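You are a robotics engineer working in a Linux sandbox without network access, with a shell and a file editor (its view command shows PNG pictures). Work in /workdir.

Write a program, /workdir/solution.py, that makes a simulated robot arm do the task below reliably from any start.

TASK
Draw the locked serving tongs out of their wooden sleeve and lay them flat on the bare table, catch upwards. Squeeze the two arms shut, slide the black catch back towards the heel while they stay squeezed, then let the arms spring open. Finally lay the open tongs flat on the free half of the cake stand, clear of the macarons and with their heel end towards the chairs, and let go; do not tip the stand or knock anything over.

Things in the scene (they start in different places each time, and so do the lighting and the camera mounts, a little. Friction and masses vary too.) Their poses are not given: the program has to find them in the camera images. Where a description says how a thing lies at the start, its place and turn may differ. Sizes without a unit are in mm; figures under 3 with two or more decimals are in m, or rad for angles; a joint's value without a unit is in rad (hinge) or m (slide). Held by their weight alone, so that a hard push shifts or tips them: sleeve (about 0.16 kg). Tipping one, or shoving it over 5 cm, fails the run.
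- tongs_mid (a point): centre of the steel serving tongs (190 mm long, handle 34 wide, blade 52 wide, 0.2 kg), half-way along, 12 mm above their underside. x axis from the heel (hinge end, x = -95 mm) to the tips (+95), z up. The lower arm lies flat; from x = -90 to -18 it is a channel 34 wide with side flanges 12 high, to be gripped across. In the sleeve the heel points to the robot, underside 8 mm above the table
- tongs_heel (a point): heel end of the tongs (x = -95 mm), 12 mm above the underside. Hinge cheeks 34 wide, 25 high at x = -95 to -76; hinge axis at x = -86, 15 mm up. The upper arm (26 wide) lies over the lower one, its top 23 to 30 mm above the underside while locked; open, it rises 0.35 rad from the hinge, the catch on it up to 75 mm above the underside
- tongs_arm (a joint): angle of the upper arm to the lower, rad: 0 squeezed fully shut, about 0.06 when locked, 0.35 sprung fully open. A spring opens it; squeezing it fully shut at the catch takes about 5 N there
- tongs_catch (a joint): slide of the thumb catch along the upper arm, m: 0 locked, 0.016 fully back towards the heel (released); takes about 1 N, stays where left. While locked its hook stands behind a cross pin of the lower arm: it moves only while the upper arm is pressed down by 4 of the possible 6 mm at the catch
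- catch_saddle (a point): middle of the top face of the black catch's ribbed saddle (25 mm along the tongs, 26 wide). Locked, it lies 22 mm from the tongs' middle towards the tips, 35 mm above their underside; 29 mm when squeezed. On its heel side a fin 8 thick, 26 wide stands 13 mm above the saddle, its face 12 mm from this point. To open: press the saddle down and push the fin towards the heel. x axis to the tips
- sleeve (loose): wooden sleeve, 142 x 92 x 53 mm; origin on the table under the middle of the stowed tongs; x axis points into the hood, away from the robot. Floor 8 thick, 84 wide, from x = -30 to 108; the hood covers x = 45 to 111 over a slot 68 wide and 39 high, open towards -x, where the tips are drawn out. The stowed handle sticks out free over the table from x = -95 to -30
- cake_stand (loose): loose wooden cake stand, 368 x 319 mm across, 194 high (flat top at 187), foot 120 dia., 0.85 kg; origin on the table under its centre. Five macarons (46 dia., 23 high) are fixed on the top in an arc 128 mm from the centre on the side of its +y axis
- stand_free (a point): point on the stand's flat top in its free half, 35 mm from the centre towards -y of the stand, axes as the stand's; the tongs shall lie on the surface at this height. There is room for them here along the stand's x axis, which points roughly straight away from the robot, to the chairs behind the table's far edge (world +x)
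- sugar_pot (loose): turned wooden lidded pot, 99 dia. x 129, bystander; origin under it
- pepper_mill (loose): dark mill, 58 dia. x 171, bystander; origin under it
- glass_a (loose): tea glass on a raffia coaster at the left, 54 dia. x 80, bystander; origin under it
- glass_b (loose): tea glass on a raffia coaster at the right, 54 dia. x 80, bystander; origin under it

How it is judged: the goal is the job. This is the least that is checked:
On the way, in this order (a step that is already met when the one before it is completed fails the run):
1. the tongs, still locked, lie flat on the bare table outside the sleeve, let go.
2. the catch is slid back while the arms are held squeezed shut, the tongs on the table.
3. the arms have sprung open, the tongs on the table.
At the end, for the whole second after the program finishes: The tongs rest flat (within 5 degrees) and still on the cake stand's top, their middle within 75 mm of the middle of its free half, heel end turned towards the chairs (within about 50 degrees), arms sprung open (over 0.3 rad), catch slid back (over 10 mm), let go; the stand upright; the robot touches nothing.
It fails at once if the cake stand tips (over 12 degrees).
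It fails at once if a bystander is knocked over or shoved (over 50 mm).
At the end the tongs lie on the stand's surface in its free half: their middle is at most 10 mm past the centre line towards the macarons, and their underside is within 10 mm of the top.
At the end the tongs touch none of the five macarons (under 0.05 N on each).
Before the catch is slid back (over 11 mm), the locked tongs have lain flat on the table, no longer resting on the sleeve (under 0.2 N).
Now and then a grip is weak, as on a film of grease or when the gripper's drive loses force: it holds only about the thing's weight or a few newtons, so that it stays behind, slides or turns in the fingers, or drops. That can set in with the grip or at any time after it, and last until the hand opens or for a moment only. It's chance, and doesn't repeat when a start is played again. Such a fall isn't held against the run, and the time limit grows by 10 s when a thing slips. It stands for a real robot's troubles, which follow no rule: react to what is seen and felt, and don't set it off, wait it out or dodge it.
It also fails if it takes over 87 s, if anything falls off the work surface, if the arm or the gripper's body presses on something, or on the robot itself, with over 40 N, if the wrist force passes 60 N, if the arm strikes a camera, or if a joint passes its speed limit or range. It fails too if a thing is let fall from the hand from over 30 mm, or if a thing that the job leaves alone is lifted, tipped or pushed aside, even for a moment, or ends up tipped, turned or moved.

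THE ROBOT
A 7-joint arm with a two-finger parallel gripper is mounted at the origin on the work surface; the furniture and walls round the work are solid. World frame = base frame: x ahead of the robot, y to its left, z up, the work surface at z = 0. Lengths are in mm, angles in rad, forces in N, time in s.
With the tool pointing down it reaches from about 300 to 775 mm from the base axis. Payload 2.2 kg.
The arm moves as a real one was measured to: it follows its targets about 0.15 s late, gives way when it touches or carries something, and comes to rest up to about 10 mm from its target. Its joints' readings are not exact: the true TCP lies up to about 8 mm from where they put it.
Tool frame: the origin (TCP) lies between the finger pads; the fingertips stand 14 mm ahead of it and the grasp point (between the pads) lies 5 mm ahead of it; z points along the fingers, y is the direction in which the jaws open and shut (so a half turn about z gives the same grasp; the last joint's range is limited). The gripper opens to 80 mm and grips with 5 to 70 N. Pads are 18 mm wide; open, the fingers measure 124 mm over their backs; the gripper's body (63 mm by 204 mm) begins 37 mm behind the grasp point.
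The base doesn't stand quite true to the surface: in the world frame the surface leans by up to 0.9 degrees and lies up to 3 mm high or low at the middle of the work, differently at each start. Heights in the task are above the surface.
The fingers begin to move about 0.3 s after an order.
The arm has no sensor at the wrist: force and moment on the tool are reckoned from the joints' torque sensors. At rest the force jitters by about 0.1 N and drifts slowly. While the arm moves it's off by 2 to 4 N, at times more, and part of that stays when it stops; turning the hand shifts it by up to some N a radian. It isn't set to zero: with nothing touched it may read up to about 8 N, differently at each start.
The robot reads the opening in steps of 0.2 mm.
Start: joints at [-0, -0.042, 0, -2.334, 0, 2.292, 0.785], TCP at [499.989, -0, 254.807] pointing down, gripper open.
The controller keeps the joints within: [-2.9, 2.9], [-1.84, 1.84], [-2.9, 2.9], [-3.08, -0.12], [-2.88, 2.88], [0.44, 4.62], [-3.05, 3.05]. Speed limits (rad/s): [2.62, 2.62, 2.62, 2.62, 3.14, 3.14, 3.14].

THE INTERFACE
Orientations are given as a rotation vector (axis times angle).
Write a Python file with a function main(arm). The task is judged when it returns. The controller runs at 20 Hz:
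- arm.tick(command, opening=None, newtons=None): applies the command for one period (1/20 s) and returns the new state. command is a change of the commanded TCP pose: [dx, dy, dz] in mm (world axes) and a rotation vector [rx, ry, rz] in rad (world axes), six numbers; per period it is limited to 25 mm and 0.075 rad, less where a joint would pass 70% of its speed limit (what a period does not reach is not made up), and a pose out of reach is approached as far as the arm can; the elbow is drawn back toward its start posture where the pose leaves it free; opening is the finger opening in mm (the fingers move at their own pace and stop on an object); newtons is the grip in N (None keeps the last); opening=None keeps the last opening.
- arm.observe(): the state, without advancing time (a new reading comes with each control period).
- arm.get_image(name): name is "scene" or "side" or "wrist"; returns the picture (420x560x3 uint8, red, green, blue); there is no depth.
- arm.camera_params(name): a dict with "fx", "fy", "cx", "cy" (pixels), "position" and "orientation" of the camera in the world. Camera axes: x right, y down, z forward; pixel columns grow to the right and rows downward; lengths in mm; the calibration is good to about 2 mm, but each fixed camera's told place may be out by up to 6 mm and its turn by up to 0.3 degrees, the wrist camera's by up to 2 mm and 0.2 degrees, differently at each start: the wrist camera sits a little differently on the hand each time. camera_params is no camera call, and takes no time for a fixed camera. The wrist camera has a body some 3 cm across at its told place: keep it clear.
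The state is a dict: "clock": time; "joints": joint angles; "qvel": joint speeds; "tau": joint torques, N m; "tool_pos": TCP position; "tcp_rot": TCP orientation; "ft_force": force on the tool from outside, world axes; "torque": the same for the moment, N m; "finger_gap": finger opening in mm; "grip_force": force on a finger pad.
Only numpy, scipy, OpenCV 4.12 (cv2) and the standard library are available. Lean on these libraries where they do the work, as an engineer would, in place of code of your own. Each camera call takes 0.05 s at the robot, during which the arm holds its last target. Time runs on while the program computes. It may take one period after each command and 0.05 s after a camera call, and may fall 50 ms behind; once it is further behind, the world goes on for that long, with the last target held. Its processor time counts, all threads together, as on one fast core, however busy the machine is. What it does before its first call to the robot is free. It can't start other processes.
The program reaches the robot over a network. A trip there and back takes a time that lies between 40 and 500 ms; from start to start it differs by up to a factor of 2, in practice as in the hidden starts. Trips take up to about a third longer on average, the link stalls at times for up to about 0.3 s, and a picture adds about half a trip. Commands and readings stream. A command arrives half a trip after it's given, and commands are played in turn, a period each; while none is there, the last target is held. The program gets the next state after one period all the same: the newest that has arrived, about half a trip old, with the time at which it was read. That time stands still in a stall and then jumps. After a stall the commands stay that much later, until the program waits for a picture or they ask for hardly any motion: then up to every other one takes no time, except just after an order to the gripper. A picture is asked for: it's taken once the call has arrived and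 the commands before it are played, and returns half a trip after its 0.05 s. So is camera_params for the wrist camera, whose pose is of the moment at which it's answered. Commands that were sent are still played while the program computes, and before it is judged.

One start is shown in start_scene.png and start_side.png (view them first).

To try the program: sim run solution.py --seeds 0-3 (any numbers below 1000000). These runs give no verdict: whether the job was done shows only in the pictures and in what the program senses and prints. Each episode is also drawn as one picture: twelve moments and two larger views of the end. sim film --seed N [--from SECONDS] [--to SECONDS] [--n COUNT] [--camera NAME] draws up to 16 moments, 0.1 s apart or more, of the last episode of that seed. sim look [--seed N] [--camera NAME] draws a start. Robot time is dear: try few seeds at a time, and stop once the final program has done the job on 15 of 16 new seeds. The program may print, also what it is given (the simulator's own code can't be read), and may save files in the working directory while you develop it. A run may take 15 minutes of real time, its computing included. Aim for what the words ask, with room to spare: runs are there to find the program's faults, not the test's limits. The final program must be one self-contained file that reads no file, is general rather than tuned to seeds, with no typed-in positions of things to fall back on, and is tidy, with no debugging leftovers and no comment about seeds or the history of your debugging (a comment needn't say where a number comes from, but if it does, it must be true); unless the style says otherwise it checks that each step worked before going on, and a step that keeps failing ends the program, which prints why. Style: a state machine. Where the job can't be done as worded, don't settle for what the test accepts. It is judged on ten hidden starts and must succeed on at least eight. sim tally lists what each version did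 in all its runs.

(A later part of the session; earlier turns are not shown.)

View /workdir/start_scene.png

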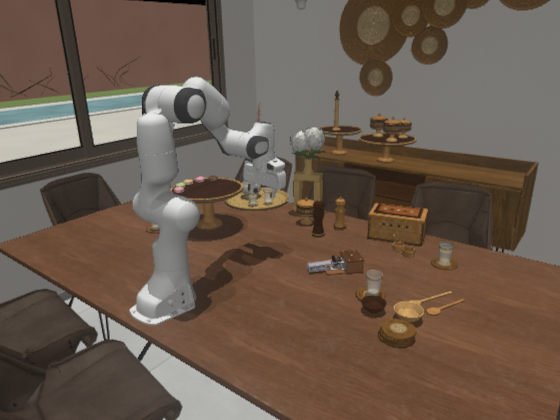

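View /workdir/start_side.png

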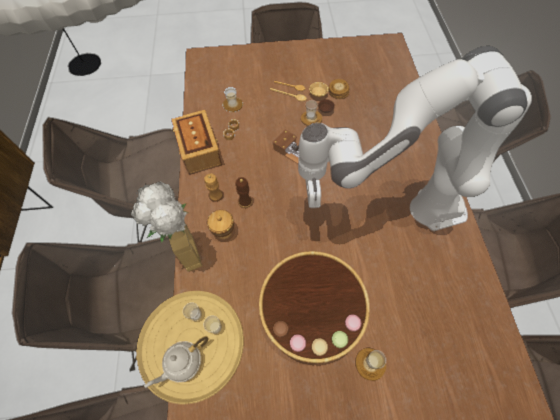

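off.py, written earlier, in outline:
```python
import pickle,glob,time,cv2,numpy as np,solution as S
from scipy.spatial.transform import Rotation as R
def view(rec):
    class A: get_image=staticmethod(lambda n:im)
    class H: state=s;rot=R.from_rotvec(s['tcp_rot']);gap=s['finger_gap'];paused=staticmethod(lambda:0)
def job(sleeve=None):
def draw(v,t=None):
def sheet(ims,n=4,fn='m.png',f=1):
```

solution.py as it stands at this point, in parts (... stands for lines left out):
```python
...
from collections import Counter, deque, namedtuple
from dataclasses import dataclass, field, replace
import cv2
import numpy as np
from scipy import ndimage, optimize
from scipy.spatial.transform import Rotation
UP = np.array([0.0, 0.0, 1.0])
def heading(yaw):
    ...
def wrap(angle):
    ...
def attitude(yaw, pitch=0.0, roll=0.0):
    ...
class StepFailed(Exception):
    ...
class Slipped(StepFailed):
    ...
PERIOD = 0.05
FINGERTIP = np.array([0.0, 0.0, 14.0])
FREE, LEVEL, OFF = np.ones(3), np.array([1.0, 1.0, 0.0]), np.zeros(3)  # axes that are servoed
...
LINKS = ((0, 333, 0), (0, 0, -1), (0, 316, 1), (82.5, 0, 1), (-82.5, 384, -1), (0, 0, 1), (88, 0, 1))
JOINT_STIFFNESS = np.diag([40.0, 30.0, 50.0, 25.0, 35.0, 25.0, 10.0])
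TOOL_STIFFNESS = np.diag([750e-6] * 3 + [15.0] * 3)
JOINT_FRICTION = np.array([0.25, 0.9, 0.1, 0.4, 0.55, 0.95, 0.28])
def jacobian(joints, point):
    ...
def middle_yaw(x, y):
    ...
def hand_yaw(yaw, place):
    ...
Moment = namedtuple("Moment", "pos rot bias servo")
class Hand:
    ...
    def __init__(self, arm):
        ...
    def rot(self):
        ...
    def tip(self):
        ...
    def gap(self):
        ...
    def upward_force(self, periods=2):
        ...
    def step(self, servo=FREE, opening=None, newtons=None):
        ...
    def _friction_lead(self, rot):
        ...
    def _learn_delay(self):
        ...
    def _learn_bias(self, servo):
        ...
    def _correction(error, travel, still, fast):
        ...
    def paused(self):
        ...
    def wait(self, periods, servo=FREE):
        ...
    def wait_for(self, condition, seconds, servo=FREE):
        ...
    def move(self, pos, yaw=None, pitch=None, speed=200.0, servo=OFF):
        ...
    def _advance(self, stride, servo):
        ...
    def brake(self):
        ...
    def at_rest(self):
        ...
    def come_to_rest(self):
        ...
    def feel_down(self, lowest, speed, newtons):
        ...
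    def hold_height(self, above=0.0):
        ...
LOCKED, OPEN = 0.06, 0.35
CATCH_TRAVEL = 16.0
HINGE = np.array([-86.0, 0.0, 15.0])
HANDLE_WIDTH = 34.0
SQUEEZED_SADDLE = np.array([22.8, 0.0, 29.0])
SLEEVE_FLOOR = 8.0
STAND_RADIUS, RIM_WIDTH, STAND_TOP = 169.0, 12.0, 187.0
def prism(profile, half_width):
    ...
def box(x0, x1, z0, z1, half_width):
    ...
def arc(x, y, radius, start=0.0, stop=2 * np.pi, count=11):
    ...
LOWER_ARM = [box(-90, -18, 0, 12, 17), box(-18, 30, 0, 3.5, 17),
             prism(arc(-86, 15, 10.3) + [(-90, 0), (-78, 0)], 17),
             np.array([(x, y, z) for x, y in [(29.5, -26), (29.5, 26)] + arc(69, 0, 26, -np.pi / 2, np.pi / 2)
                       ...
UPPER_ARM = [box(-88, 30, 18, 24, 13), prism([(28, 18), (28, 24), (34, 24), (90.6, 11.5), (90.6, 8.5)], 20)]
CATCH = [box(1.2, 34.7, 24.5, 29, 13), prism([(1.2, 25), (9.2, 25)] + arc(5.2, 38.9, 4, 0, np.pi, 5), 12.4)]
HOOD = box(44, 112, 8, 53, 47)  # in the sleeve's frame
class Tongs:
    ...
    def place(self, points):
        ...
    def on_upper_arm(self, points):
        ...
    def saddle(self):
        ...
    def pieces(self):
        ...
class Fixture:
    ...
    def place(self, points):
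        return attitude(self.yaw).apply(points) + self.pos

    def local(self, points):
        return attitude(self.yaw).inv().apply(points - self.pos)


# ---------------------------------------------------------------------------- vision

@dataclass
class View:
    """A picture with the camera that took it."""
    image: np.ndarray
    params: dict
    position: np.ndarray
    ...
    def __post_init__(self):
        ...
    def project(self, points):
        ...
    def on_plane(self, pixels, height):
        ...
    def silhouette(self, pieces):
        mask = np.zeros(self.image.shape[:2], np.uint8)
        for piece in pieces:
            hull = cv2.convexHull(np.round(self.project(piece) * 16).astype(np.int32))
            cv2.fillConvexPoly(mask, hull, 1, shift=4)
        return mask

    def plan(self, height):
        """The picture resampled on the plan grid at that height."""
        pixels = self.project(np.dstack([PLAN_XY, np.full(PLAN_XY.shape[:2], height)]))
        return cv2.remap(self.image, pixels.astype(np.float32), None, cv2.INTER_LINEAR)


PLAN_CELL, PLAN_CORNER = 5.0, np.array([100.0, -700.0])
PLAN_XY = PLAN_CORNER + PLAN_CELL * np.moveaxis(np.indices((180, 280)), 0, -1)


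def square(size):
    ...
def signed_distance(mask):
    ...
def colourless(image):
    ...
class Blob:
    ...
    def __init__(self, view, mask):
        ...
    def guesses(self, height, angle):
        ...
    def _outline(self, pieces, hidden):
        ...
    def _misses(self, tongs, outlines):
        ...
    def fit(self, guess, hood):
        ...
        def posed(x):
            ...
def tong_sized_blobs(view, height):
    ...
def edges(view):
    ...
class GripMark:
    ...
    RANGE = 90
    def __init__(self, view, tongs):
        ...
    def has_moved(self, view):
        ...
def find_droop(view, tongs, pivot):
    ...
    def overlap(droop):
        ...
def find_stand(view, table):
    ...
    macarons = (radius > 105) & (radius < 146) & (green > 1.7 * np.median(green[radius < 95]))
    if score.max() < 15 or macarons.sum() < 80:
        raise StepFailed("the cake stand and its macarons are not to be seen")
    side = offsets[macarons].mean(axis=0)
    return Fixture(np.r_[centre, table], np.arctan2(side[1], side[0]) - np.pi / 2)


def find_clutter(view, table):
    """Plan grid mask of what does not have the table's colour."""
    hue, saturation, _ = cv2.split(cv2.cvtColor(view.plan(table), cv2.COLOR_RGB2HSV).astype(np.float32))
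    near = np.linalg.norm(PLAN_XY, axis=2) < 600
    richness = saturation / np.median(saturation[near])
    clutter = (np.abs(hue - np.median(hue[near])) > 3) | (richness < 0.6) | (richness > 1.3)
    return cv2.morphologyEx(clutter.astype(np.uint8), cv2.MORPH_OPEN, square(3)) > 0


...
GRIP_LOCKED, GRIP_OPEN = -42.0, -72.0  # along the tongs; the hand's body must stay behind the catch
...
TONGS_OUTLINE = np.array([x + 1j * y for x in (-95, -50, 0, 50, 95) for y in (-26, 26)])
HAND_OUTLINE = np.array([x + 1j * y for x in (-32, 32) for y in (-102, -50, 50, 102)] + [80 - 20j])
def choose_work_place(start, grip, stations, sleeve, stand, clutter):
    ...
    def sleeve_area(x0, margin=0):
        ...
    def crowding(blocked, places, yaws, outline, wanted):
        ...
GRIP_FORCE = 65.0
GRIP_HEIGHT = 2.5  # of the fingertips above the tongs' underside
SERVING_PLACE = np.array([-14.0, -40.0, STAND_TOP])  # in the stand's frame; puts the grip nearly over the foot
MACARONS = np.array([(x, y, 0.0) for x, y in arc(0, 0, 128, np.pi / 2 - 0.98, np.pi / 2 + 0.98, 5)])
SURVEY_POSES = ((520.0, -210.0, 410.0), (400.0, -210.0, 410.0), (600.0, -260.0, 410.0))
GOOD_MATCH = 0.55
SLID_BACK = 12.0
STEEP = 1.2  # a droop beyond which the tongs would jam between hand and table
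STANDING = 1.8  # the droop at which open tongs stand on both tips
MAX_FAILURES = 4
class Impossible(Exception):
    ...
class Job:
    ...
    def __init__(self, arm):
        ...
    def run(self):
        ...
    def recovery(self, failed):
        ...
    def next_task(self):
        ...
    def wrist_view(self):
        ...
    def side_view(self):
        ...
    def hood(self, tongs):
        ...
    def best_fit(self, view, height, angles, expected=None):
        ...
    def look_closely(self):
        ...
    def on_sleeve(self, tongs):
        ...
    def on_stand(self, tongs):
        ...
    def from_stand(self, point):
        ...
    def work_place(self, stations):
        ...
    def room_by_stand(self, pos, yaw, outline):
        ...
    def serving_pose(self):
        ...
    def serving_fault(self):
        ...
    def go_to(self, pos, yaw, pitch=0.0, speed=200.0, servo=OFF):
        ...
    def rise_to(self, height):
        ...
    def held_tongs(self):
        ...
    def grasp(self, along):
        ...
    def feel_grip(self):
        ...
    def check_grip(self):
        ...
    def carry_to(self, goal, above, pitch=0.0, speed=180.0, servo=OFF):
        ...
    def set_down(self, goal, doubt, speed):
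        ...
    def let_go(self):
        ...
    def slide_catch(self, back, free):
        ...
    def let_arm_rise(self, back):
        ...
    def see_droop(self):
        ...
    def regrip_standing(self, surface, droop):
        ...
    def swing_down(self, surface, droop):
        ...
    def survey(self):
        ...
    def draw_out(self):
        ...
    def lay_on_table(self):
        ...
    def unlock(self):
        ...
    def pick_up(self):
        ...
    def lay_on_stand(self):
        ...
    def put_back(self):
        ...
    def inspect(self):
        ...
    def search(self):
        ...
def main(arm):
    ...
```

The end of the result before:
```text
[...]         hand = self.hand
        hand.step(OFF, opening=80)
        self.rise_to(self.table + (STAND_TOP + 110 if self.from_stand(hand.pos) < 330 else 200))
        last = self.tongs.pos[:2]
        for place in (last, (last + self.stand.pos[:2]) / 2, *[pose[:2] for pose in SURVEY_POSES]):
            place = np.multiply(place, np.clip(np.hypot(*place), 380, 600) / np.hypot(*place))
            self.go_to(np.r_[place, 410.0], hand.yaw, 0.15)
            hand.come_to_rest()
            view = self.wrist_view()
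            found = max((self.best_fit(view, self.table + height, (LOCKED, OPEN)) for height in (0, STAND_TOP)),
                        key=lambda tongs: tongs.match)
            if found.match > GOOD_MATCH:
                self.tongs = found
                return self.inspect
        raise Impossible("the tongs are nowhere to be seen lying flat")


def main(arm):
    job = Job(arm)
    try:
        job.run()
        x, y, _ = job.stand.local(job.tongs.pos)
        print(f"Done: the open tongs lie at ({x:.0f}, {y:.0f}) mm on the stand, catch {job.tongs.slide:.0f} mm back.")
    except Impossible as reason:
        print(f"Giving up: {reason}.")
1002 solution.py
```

```bash
cd /workdir; sed -i 's/^SURVEY_POSES = \(.*\)$/SURVEY_POSES = \1  # viewpoints over the reach/' solution.py; sed -i 's/  # viewpoints over the reach/  # viewpoints for the hand/' solution.py; awk 'length>120' solution.py; grep -c "^def \|^class " solution.py; sim run solution.py --seeds 100-107
```

```text
29
seed 100: ran (50.2 s, 0.06 s of it while the program computed)
  peaks (forces smoothed over 0.04 s; joint_speed as a share of its limit): {'wrist_N': 16.55, 'joint_speed': 0.38}
  printed:
      0.1 s  survey
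      4.8 s  draw_out
     11.4 s  lay_on_table
     22.0 s  unlock
     32.0 s  pick_up
     37.6 s  lay_on_stand
    Done: the open tongs lie at (-14, -42) mm on the stand, catch 17 mm back.
seed 101: ran (66.78 s, 0.2 s of it while the program computed)
  peaks (forces smoothed over 0.04 s; joint_speed as a share of its limit): {'wrist_N': 18.77, 'joint_speed': 0.41}
  printed:
      0.2 s  survey
      5.3 s  draw_out
             draw_out failed: the grip has no force
     11.3 s  put_back
     15.6 s  inspect
     18.1 s  draw_out
     24.8 s  lay_on_table
     35.8 s  unlock
     46.9 s  pick_up
     53.1 s  lay_on_stand
    Done: the open tongs lie at (-11, -39) mm on the stand, catch 14 mm back.
seed 102: ran (48.58 s, 0.07 s of it while the program computed)
  peaks (forces smoothed over 0.04 s; joint_speed as a share of its limit): {'wrist_N': 14.61, 'joint_speed': 0.48}
  printed:
      0.1 s  survey
      4.6 s  draw_out
     12.0 s  lay_on_table
     20.5 s  unlock
     30.4 s  pick_up
     35.9 s  lay_on_stand
    Done: the open tongs lie at (-11, -42) mm on the stand, catch 15 mm back.
seed 103: ran (56.34 s, 0.06 s of it while the program computed)
  peaks (forces smoothed over 0.04 s; joint_speed as a share of its limit): {'wrist_N': 15.36, 'joint_speed': 0.38}
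  printed:
      0.1 s  survey
      6.0 s  draw_out
     13.4 s  lay_on_table
     24.1 s  unlock
     35.0 s  pick_up
     41.3 s  lay_on_stand
    Done: the open tongs lie at (-12, -40) mm on the stand, catch 13 mm back.
seed 104: ran (64.81 s, 0.05 s of it while the program computed)
  peaks (forces smoothed over 0.04 s; joint_speed as a share of its limit): {'wrist_N': 17.17, 'joint_speed': 0.4}
  printed:
      0.1 s  survey
      5.1 s  draw_out
             draw_out failed: the grip has no force
     10.0 s  put_back
     13.0 s  inspect
     15.5 s  draw_out
     22.9 s  lay_on_table
     34.4 s  unlock
     44.9 s  pick_up
     51.1 s  lay_on_stand
    Done: the open tongs lie at (-13, -42) mm on the stand, catch 16 mm back.
seed 105: ran (56.36 s, 0.06 s of it while the program computed)
  peaks (forces smoothed over 0.04 s; joint_speed as a share of its limit): {'wrist_N': 22.38, 'joint_speed': 0.42}
  printed:
      0.1 s  survey
      5.0 s  draw_out
     12.7 s  lay_on_table
     23.7 s  unlock
     35.2 s  pick_up
     41.6 s  lay_on_stand
    Done: the open tongs lie at (-13, -42) mm on the stand, catch 16 mm back.
seed 106: ran (56.43 s, 0.05 s of it while the program computed)
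  peaks (forces smoothed over 0.04 s; joint_speed as a share of its limit): {'wrist_N': 50.26, 'joint_speed': 0.5}
  printed:
      0.2 s  survey
      5.8 s  draw_out
             draw_out failed: the fingers met something on their way down
      8.0 s  inspect
     10.6 s  draw_out
     19.7 s  lay_on_table
     27.6 s  unlock
     38.1 s  pick_up
     43.6 s  lay_on_stand
    Done: the open tongs lie at (-12, -37) mm on the stand, catch 14 mm back.
seed 107: ran (55.72 s, 0.05 s of it while the program computed)
  peaks (forces smoothed over 0.04 s; joint_speed as a share of its limit): {'wrist_N': 18.96, 'joint_speed': 0.4}
  printed:
      0.1 s  survey
      5.6 s  draw_out
     13.0 s  lay_on_table
     24.4 s  unlock
     35.6 s  pick_up
     42.1 s  lay_on_stand
    Done: the open tongs lie at (-13, -41) mm on the stand, catch 16 mm back.
seed 100 drawn, picture: /workdir/pics/film_33_100.png
seed 101 drawn, picture: /workdir/pics/film_33_101.png
seed 102 drawn, picture: /workdir/pics/film_33_102.png
seed 103 drawn, picture: /workdir/pics/film_33_103.png
seed 104 drawn, picture: /workdir/pics/film_33_104.png
seed 105 drawn, picture: /workdir/pics/film_33_105.png
seed 106 drawn, picture: /workdir/pics/film_33_106.png
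seed 107 drawn, picture: /workdir/pics/film_33_107.png
8 run
```

```bash
cd /workdir; sim film --seed 106 --from 4 --to 13 --n 12 --camera wrist; sim film --seed 106 --from 6 --to 9 --n 8 --camera side
```

View /workdir/pics/film_33_106.png

View /workdir/pics/part_6_106.png

View /workdir/pics/part_7_106.png

```text
picture: /workdir/pics/part_6_106.png
picture: /workdir/pics/part_7_106.png
```

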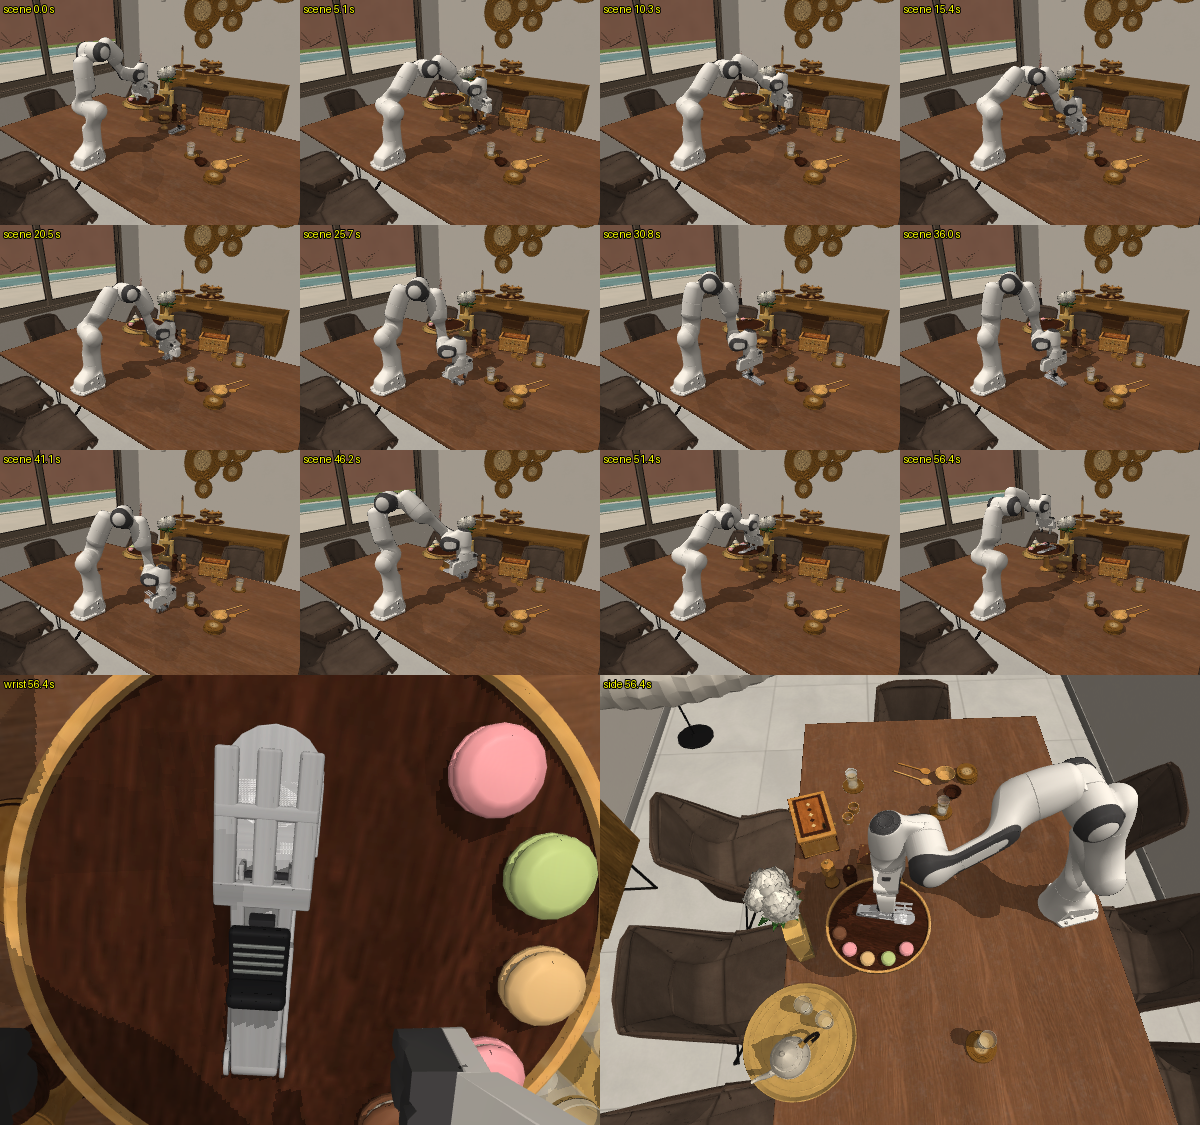

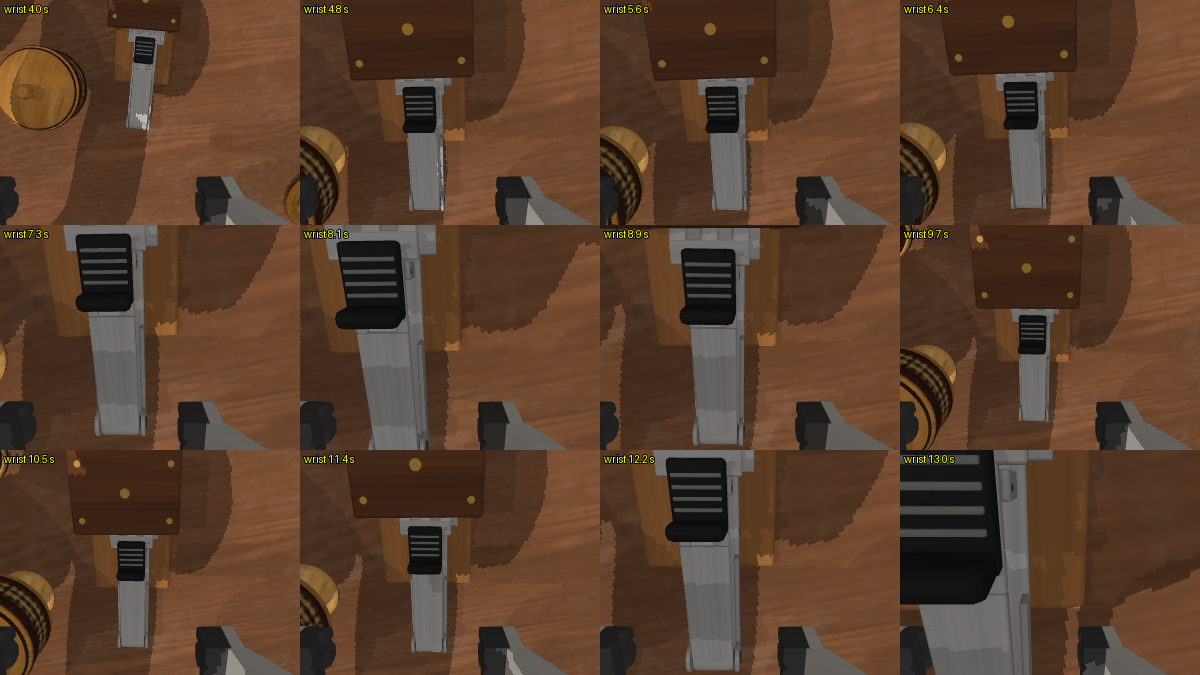

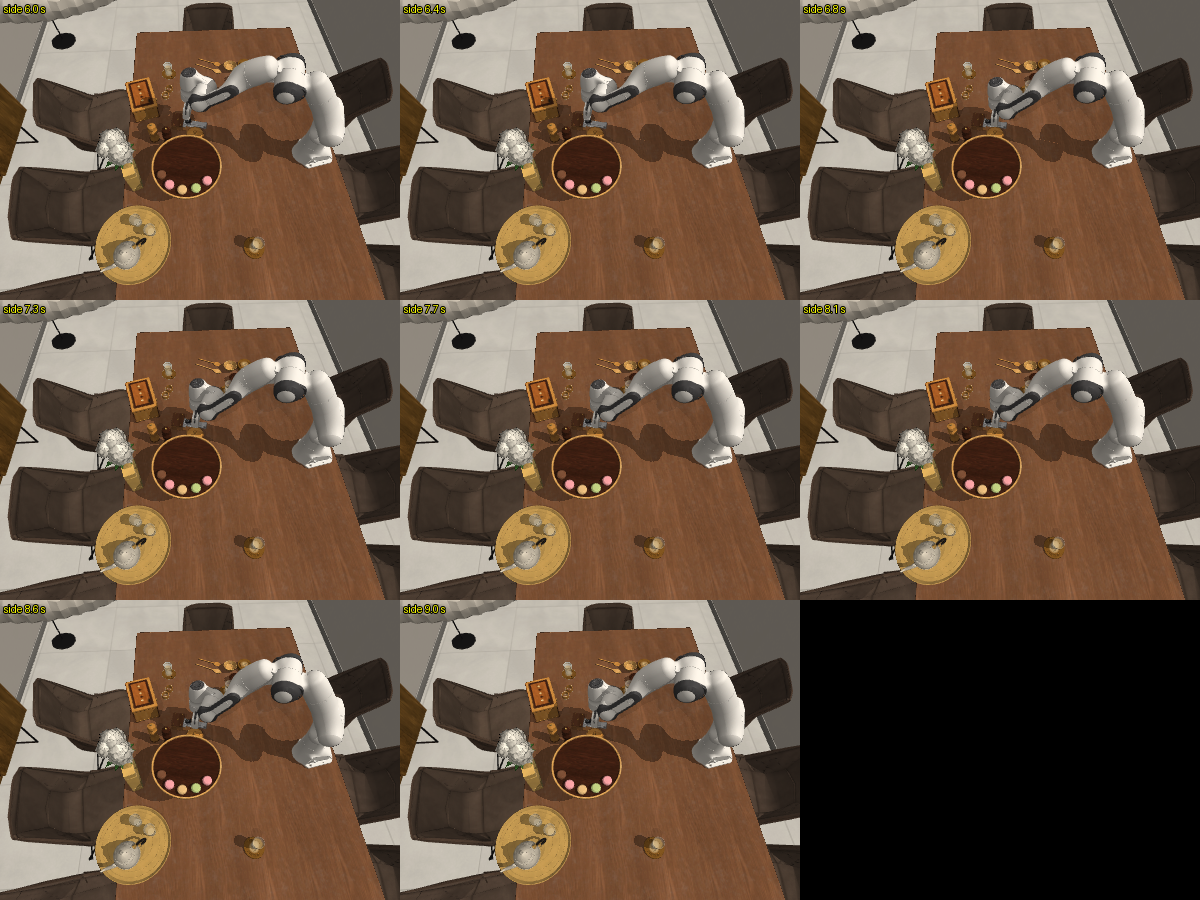

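```bash
cd /workdir; rm -f pics/look_*; for s in 106 $(seq 200 246); do f=$(sim look --seed $s --camera scene | sed 's/picture: //'); mv $f d/scene_$s.png; done; python3 -c "
import cv2,numpy as np
ims=[]
for s in [106]+list(range(200,247)):
    im=cv2.resize(cv2.imread(f'd/scene_{s}.png')[170:330,180:420],None,fx=1.3,fy=1.3);im=cv2.convertScaleAbs(im,alpha=1.5);cv2.putText(im,str(s),(2,14),0,.5,(255,255,255));ims.append(im)
cv2.imwrite('m.png',np.vstack([np.hstack(ims[r*6:r*6+6]) for r in range(8)]))"
```

View /workdir/m.png

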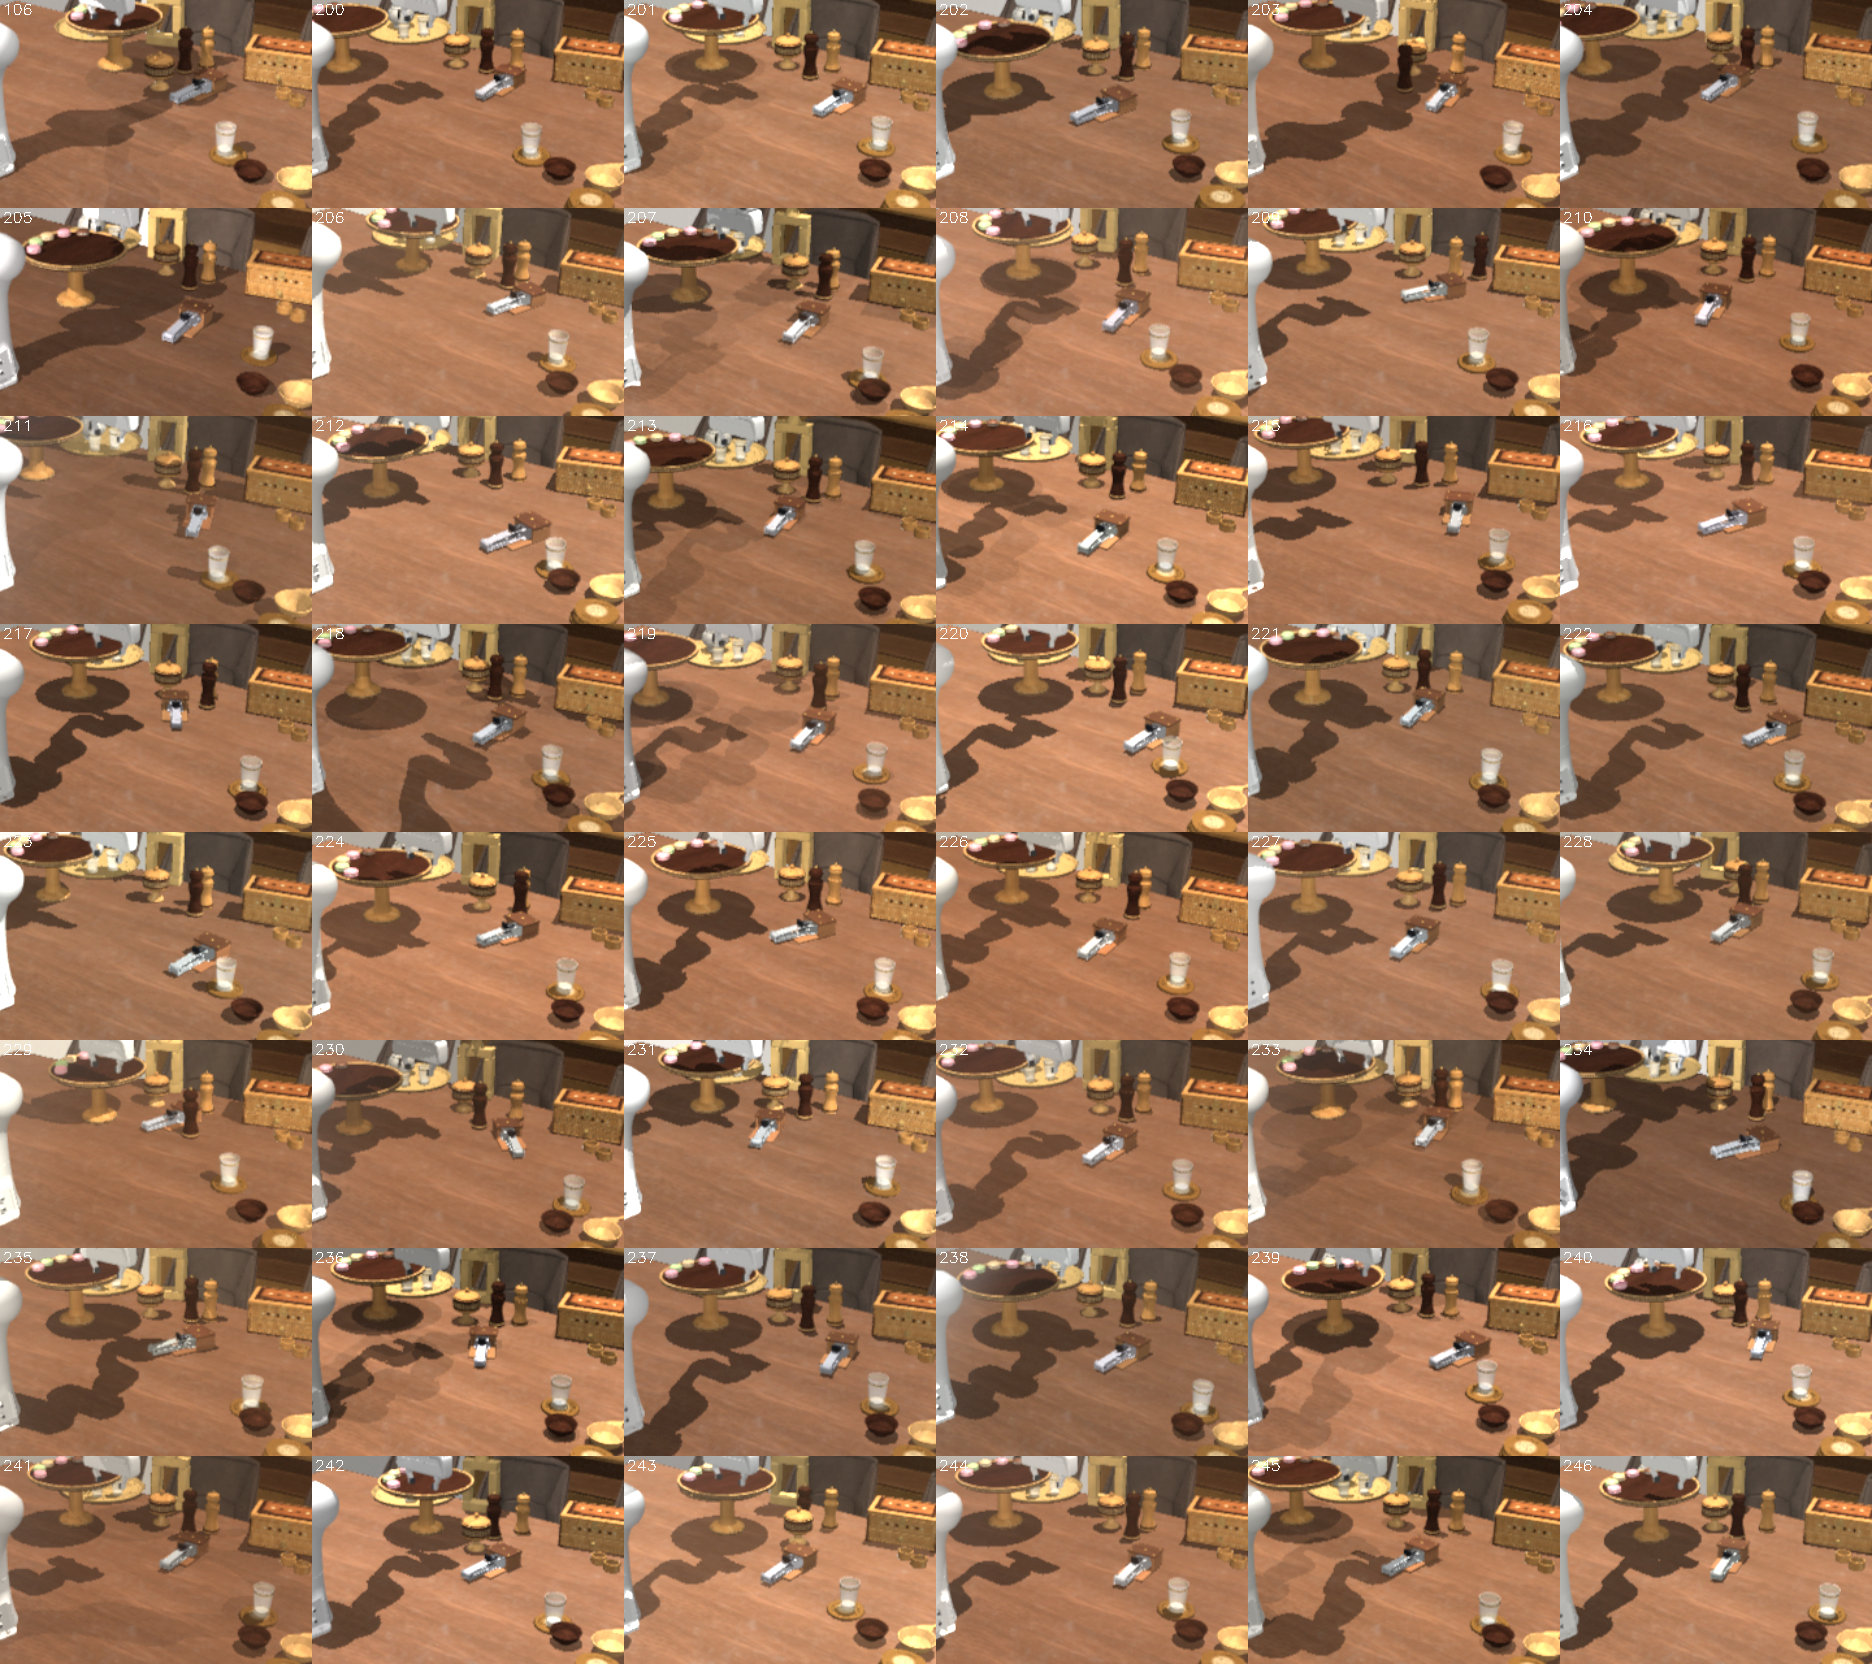

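```bash
cd /workdir; cat > probe5.py <<'E'
exec(open('/workdir/dev.py').read().split('def main')[0])
def main(arm):
    r=Rec(arm);j=S.Job(r);r.j=j
    def f(n): return r.get_image(n)
    j.hand.move(S.SURVEY_POSES[0],0.0,0.3);side=j.side_view();f('scene');v=j.wrist_view()
    t=j.best_fit(v,8,(S.LOCKED,));st=S.find_stand(side,0);print(t,st)
    pickle.dump((r.pics,r.log),open(f'/workdir/d/r_s{int(t.pos[0])}_{int(-t.pos[1])}.pkl','wb'))
E
for s in 106 203 229 242 243 212 220 223 217 230 208 231; do sim run probe5.py --seeds $s-$s | grep -e "T(" | sed "s/^/$s/"; done; cat > t4.py <<'E'
from off import *
import os
fs=sorted(glob.glob('d/r_s*'),key=os.path.getmtime);ims=[]
for f in fs:
    p,_=load(f[4:-4]);ims.append(draw(view(p[2])))
sheet(ims,4,f=.85)
E
python3 t4.py
```

View /workdir/m.png

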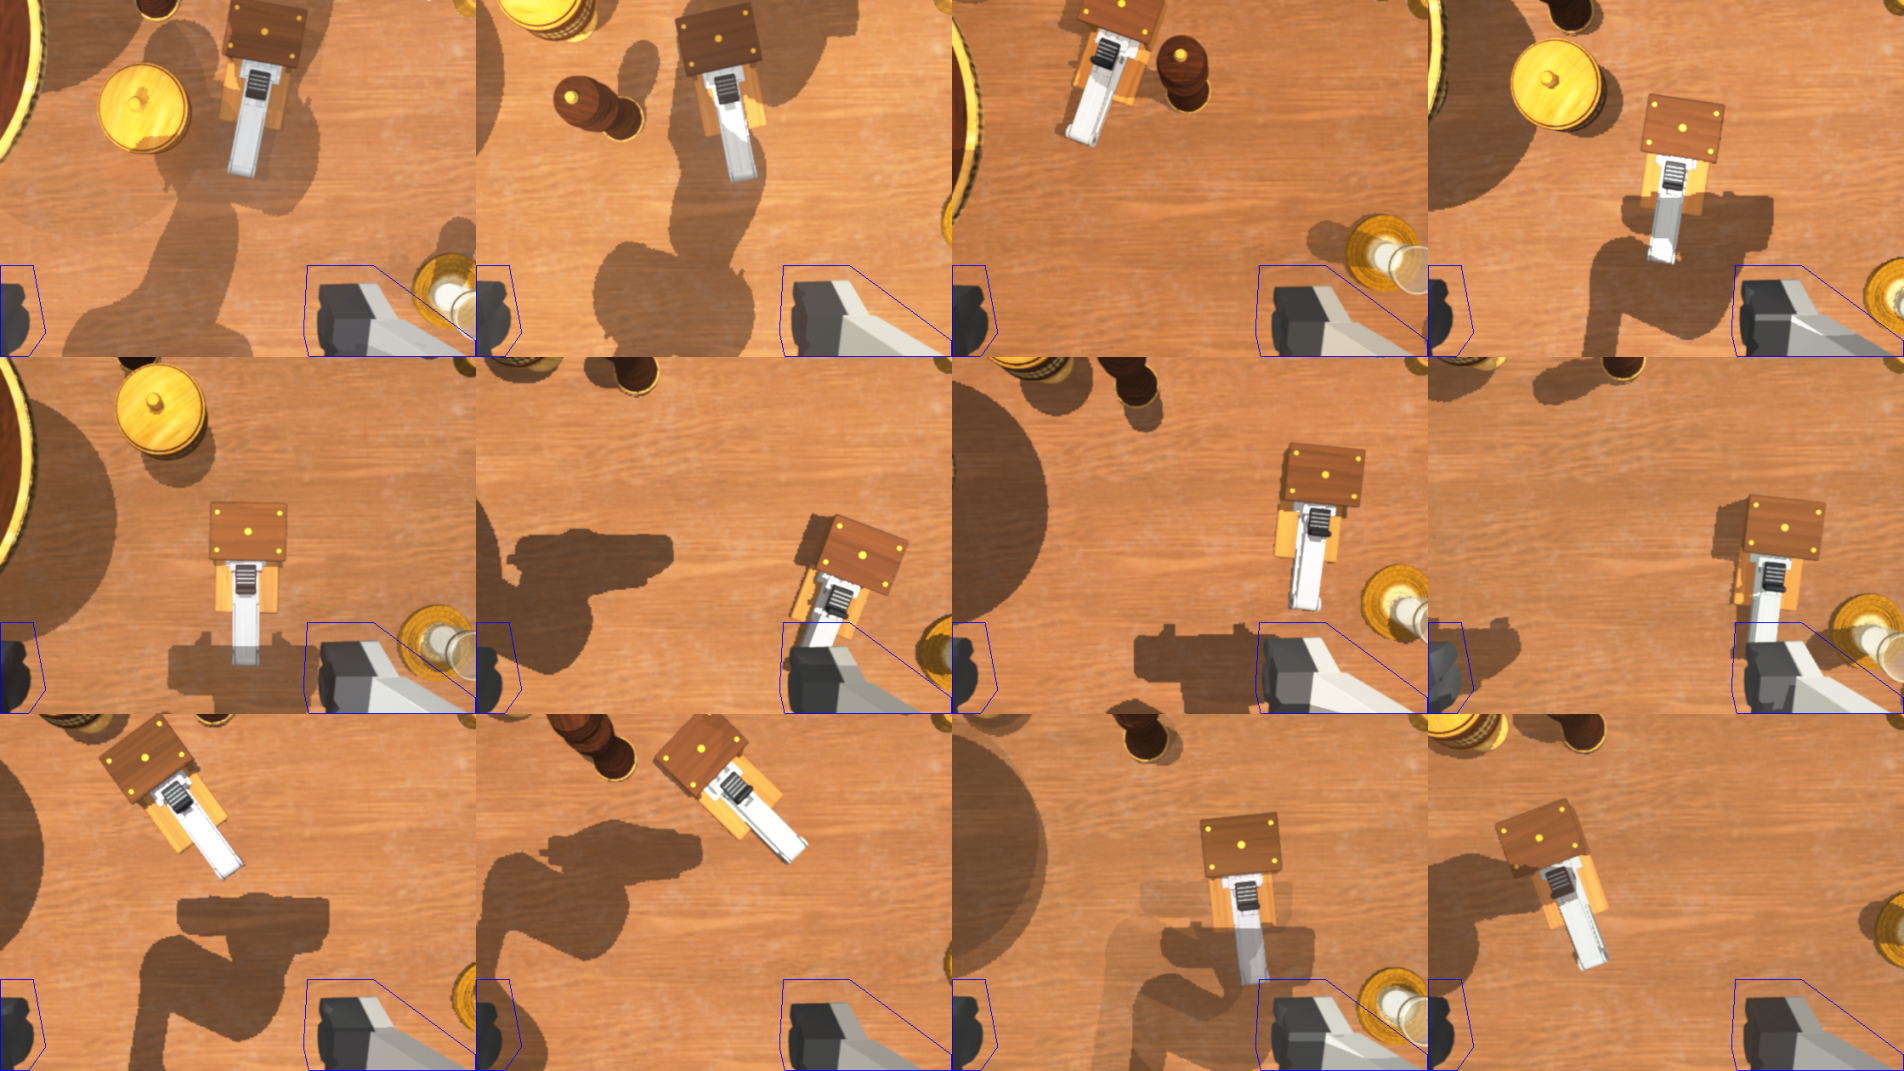

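```bash
cd /workdir; python3 - <<'E'
s=open('solution.py').read()
def rep(a,b):
    global s
    assert s.count(a)==1,(s.count(a),a)
    s=s.replace(a,b)
rep('''    def plan(self, height):
        """The picture resampled on the plan grid at that height."""
        pixels = self.project(np.dstack([PLAN_XY, np.full(PLAN_XY.shape[:2], height)]))
        return cv2.remap(self.image, pixels.astype(np.float32), None, cv2.INTER_LINEAR)
''','''    def plan(self, height, image=None):
        """The picture, or an image made from it, resampled on the plan grid at that height."""
        pixels = self.project(np.dstack([PLAN_XY, np.full(PLAN_XY.shape[:2], height)]))
        return cv2.remap(self.image if image is None else image, pixels.astype(np.float32), None, cv2.INTER_LINEAR)
''')
rep('''# ---------------------------------------------------------------------------- vision
''','''Obstacle = namedtuple("Obstacle", "place radius height")  # upright and round; place is x + iy


# ---------------------------------------------------------------------------- vision
''')
rep('''def find_clutter(''','''def find_bystanders(view, sleeve, stand):
    """Finds the pot, the mill and a glass, as far as they are in view, by discs of their colours."""
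    red, green, blue = cv2.split(view.image.astype(np.float32) + 5)
    top = np.array([(x, y, z) for x, y in arc(0, 0, STAND_RADIUS + 20, count=25) for z in (170, 200)])
    known = [sleeve.place(piece) for piece in (HOOD, box(-36, 50, 0, 10, 48), box(-100, 50, 8, 58, 22))]
    visible = 1 - view.silhouette(view.fingers + known + [stand.place(top)])
    yellow = blue / green < 0.75 * np.median(blue / green)
    dark = (green < 0.5 * np.percentile(green, 70)) & (green / red < 0.9 * np.median(green / red))
    # Colour, radius, height, and discs (height, inner radius, outer radius, weight) that tell the thing.
    kinds = ((yellow, 50, 129, ((100, 0, 47, 1.0), (100, 54, 66, -1.0))),
             (dark, 29, 171, ((8, 0, 25, 0.4), (70, 0, 18, 0.2), (145, 0, 22, 0.4), (8, 32, 42, -0.3))),
             (yellow, 28, 82, ((3, 30, 45, 1.3), (3, 0, 16, -0.5), (3, 54, 66, -1.0))))
    radius = PLAN_CELL * np.hypot(*(np.indices((29, 29)) - 14))
    found = []
    for colour, size, height, discs in kinds:
        layers = np.dstack([colour * visible, visible]).astype(np.float32)
        score = 0.0
        for level, inner, outer, weight in discs:
            disc = (radius >= inner) & (radius <= outer)
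            shares = cv2.filter2D(view.plan(sleeve.pos[2] + level, layers), -1, disc / disc.sum())
            score = score + weight * shares[..., 0] / np.maximum(shares[..., 1], 0.4)
        best = np.unravel_index(score.argmax(), score.shape)
        print("   by", size, PLAN_XY[best], round(float(score[best]), 2))  #DEV
        if score[best] > 0.55:
            found.append(Obstacle(complex(*PLAN_XY[best]), size, height))
    return found


def find_clutter(''')
open('solution.py','w').write(s)
E
cat > t4.py <<'E'
from off import *
import os,sys
fs=sorted(glob.glob('d/r_s*'),key=os.path.getmtime)[-16:] if len(sys.argv)<2 else [f'd/r_{t}.pkl' for t in sys.argv[1:]];ims=[]
for f in fs:
    p,_=load(f[4:-4]);v=view([r for r in p if r[0]=='wrist'][0]);t=job().best_fit(v,8,[S.LOCKED]);st=S.find_stand(view(p[0]),0);sl=S.Fixture(t.pos-[0,0,8],t.yaw);print(t,st)
    t0=time.time();obs=S.find_bystanders(v,sl,st);im=draw(v)
    for o in obs:
        print('      local',sl.local([o.place.real,o.place.imag,0])[:2],o.radius,round(time.time()-t0,3))
        for z,c in((0,(255,0,0)),(o.height,(0,0,255))): cv2.polylines(im,[v.project(np.array([(x,y,z) for x,y in S.arc(o.place.real,o.place.imag,o.radius,count=30)])).astype(np.int32)],0,c)
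    ims.append(im)
sheet(ims,4,f=.85)
E
python3 t4.py
```

View /workdir/m.png

```text
T([ 644.1 -248.2    8.1] yaw 6.08 p 0.00 r 0.00 a 0.06 s 0.1 m 0.97) Fixture(pos=array([675., 115.,   0.]), yaw=np.float64(-0.11359859035050879))
   by 50 [ 625. -125.] 0.99
   by 29 [ 780. -120.] 0.33
   by 28 [ 395. -505.] 0.9
      local [-43.4 116.8] 50 0.09
      local [-192.3 -301.7] 28 0.09
T([ 638.7 -246.1    8.4] yaw 0.18 p 0.00 r 0.00 a 0.06 s 0.1 m 0.97) Fixture(pos=array([585., 275.,   0.]), yaw=np.float64(0.0854508377142833))
   by 50 [750. -35.] 0.62
   by 29 [ 625. -100.] 0.61
   by 28 [795.   5.] 1.05
      local [148.  187.3] 50 0.088
      local [ 13.2 146.2] 29 0.089
      local [199.5 218.4] 28 0.089
T([ 683.7 -119.2    6.6] yaw 5.91 p 0.00 r 0.00 a 0.06 s 0.4 m 0.95) Fixture(pos=array([600., 135.,   0.]), yaw=np.float64(0.004226763926488797))
   by 50 [ 465. -440.] 0.46
   by 29 [ 665. -220.] 0.78
   by 28 [ 445. -480.] 0.97
      local [  19.  -100.7] 29 0.086
      local [ -92.2 -422.7] 28 0.087
T([ 531.3 -233.5    6.6] yaw 6.12 p 0.00 r 0.00 a 0.06 s 1.3 m 0.67) Fixture(pos=array([675., 135.,   0.]), yaw=np.float64(0.2760922473102263))
   by 50 [ 650. -110.] 0.99
   by 29 [ 720. -130.] 0.09
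   by 28 [ 385. -540.] 1.3
      local [ 96.5 141.5] 50 0.087
      local [ -93.5 -326.5] 28 0.088
T([ 476.9 -235.9    7.4] yaw 6.27 p 0.00 r 0.00 a 0.06 s 0.0 m 0.93) Fixture(pos=array([625., 115.,   0.]), yaw=np.float64(-0.29434437956655235))
   by 50 [ 685. -145.] 0.99
   by 29 [790. -90.] 0.17
   by 28 [ 405. -490.] 0.88
      local [206.9  93.5] 50 0.088
      local [ -68.6 -255. ] 28 0.088
T([ 448.3 -376.6   -1.8] yaw 5.93 p 0.00 r 0.00 a 0.06 s 2.4 m 0.77) Fixture(pos=array([495., 185.,   0.]), yaw=np.float64(0.354909833184867))
   by 50 [ 410. -490.] 0.64
   by 29 [ 755. -140.] 0.18
   by 28 [ 385. -555.] 1.3
      local [   3.  -119.7] 50 0.088
      local [   1.8 -189.3] 28 0.089
T([ 545.1 -382.4    5. ] yaw 6.17 p 0.00 r 0.00 a 0.06 s 0.4 m 0.95) Fixture(pos=array([635., 155.,   0.]), yaw=np.float64(-0.25235750285655345))
   by 50 [ 475. -460.] 0.52
   by 29 [ 725. -160.] 0.09
   by 28 [ 455. -505.] 1.02
      local [ -75.3 -132.2] 28 0.083
T([ 477.7 -357.5    7.3] yaw 6.17 p 0.00 r 0.00 a 0.06 s 0.0 m 0.95) Fixture(pos=array([575., 330.,   0.]), yaw=np.float64(0.2519038661609314))
   by 50 [ 435. -450.] 0.49
   by 29 [ 755. -190.] 0.17
   by 28 [ 420. -495.] 0.96
      local [ -42.1 -143. ] 28 0.089
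T([ 648.5 -163.8    8.4] yaw 0.63 p 0.00 r 0.00 a 0.06 s 0.4 m 0.94) Fixture(pos=array([590., 225.,   0.]), yaw=np.float64(-0.10505806390937833))
   by 50 [ 425. -495.] 0.48
   by 29 [ 755. -200.] 0.09
   by 28 [ 400. -560.] 1.13
      local [-433.6 -175.2] 28 0.087
T([ 662.3 -265.8    8.5] yaw 0.79 p 0.00 r 0.00 a 0.06 s 0.1 m 0.95) Fixture(pos=array([425., 240.,   0.]), yaw=np.float64(0.6089211737681843))
   by 50 [ 700. -490.] 0.13
   by 29 [720. -90.] 0.71
   by 28 [ 800. -550.] 0.4
      local [165.3  83.1] 29 0.087
T([ 523.2 -298.9    2.9] yaw 0.11 p 0.00 r 0.00 a 0.06 s -0.2 m 0.81) Fixture(pos=array([615., 175.,   0.]), yaw=np.float64(0.5399984476638875))
   by 50 [ 415. -450.] 0.39
   by 29 [ 755. -160.] 0.35
   by 28 [ 395. -500.] 0.84
      local [-150.1 -185.3] 28 0.086
T([ 543.4 -102.6    8.2] yaw 0.35 p 0.00 r 0.00 a 0.06 s 0.6 m 0.95) Fixture(pos=array([615., 210.,   0.]), yaw=np.float64(0.03732327886528242))
   by 50 [ 500. -490.] 0.6
   by 29 [ 720. -150.] 0.15
   by 28 [ 495. -550.] 1.3
      local [-172.4 -349.6] 50 0.082
      local [-197.5 -404.4] 28 0.082
```

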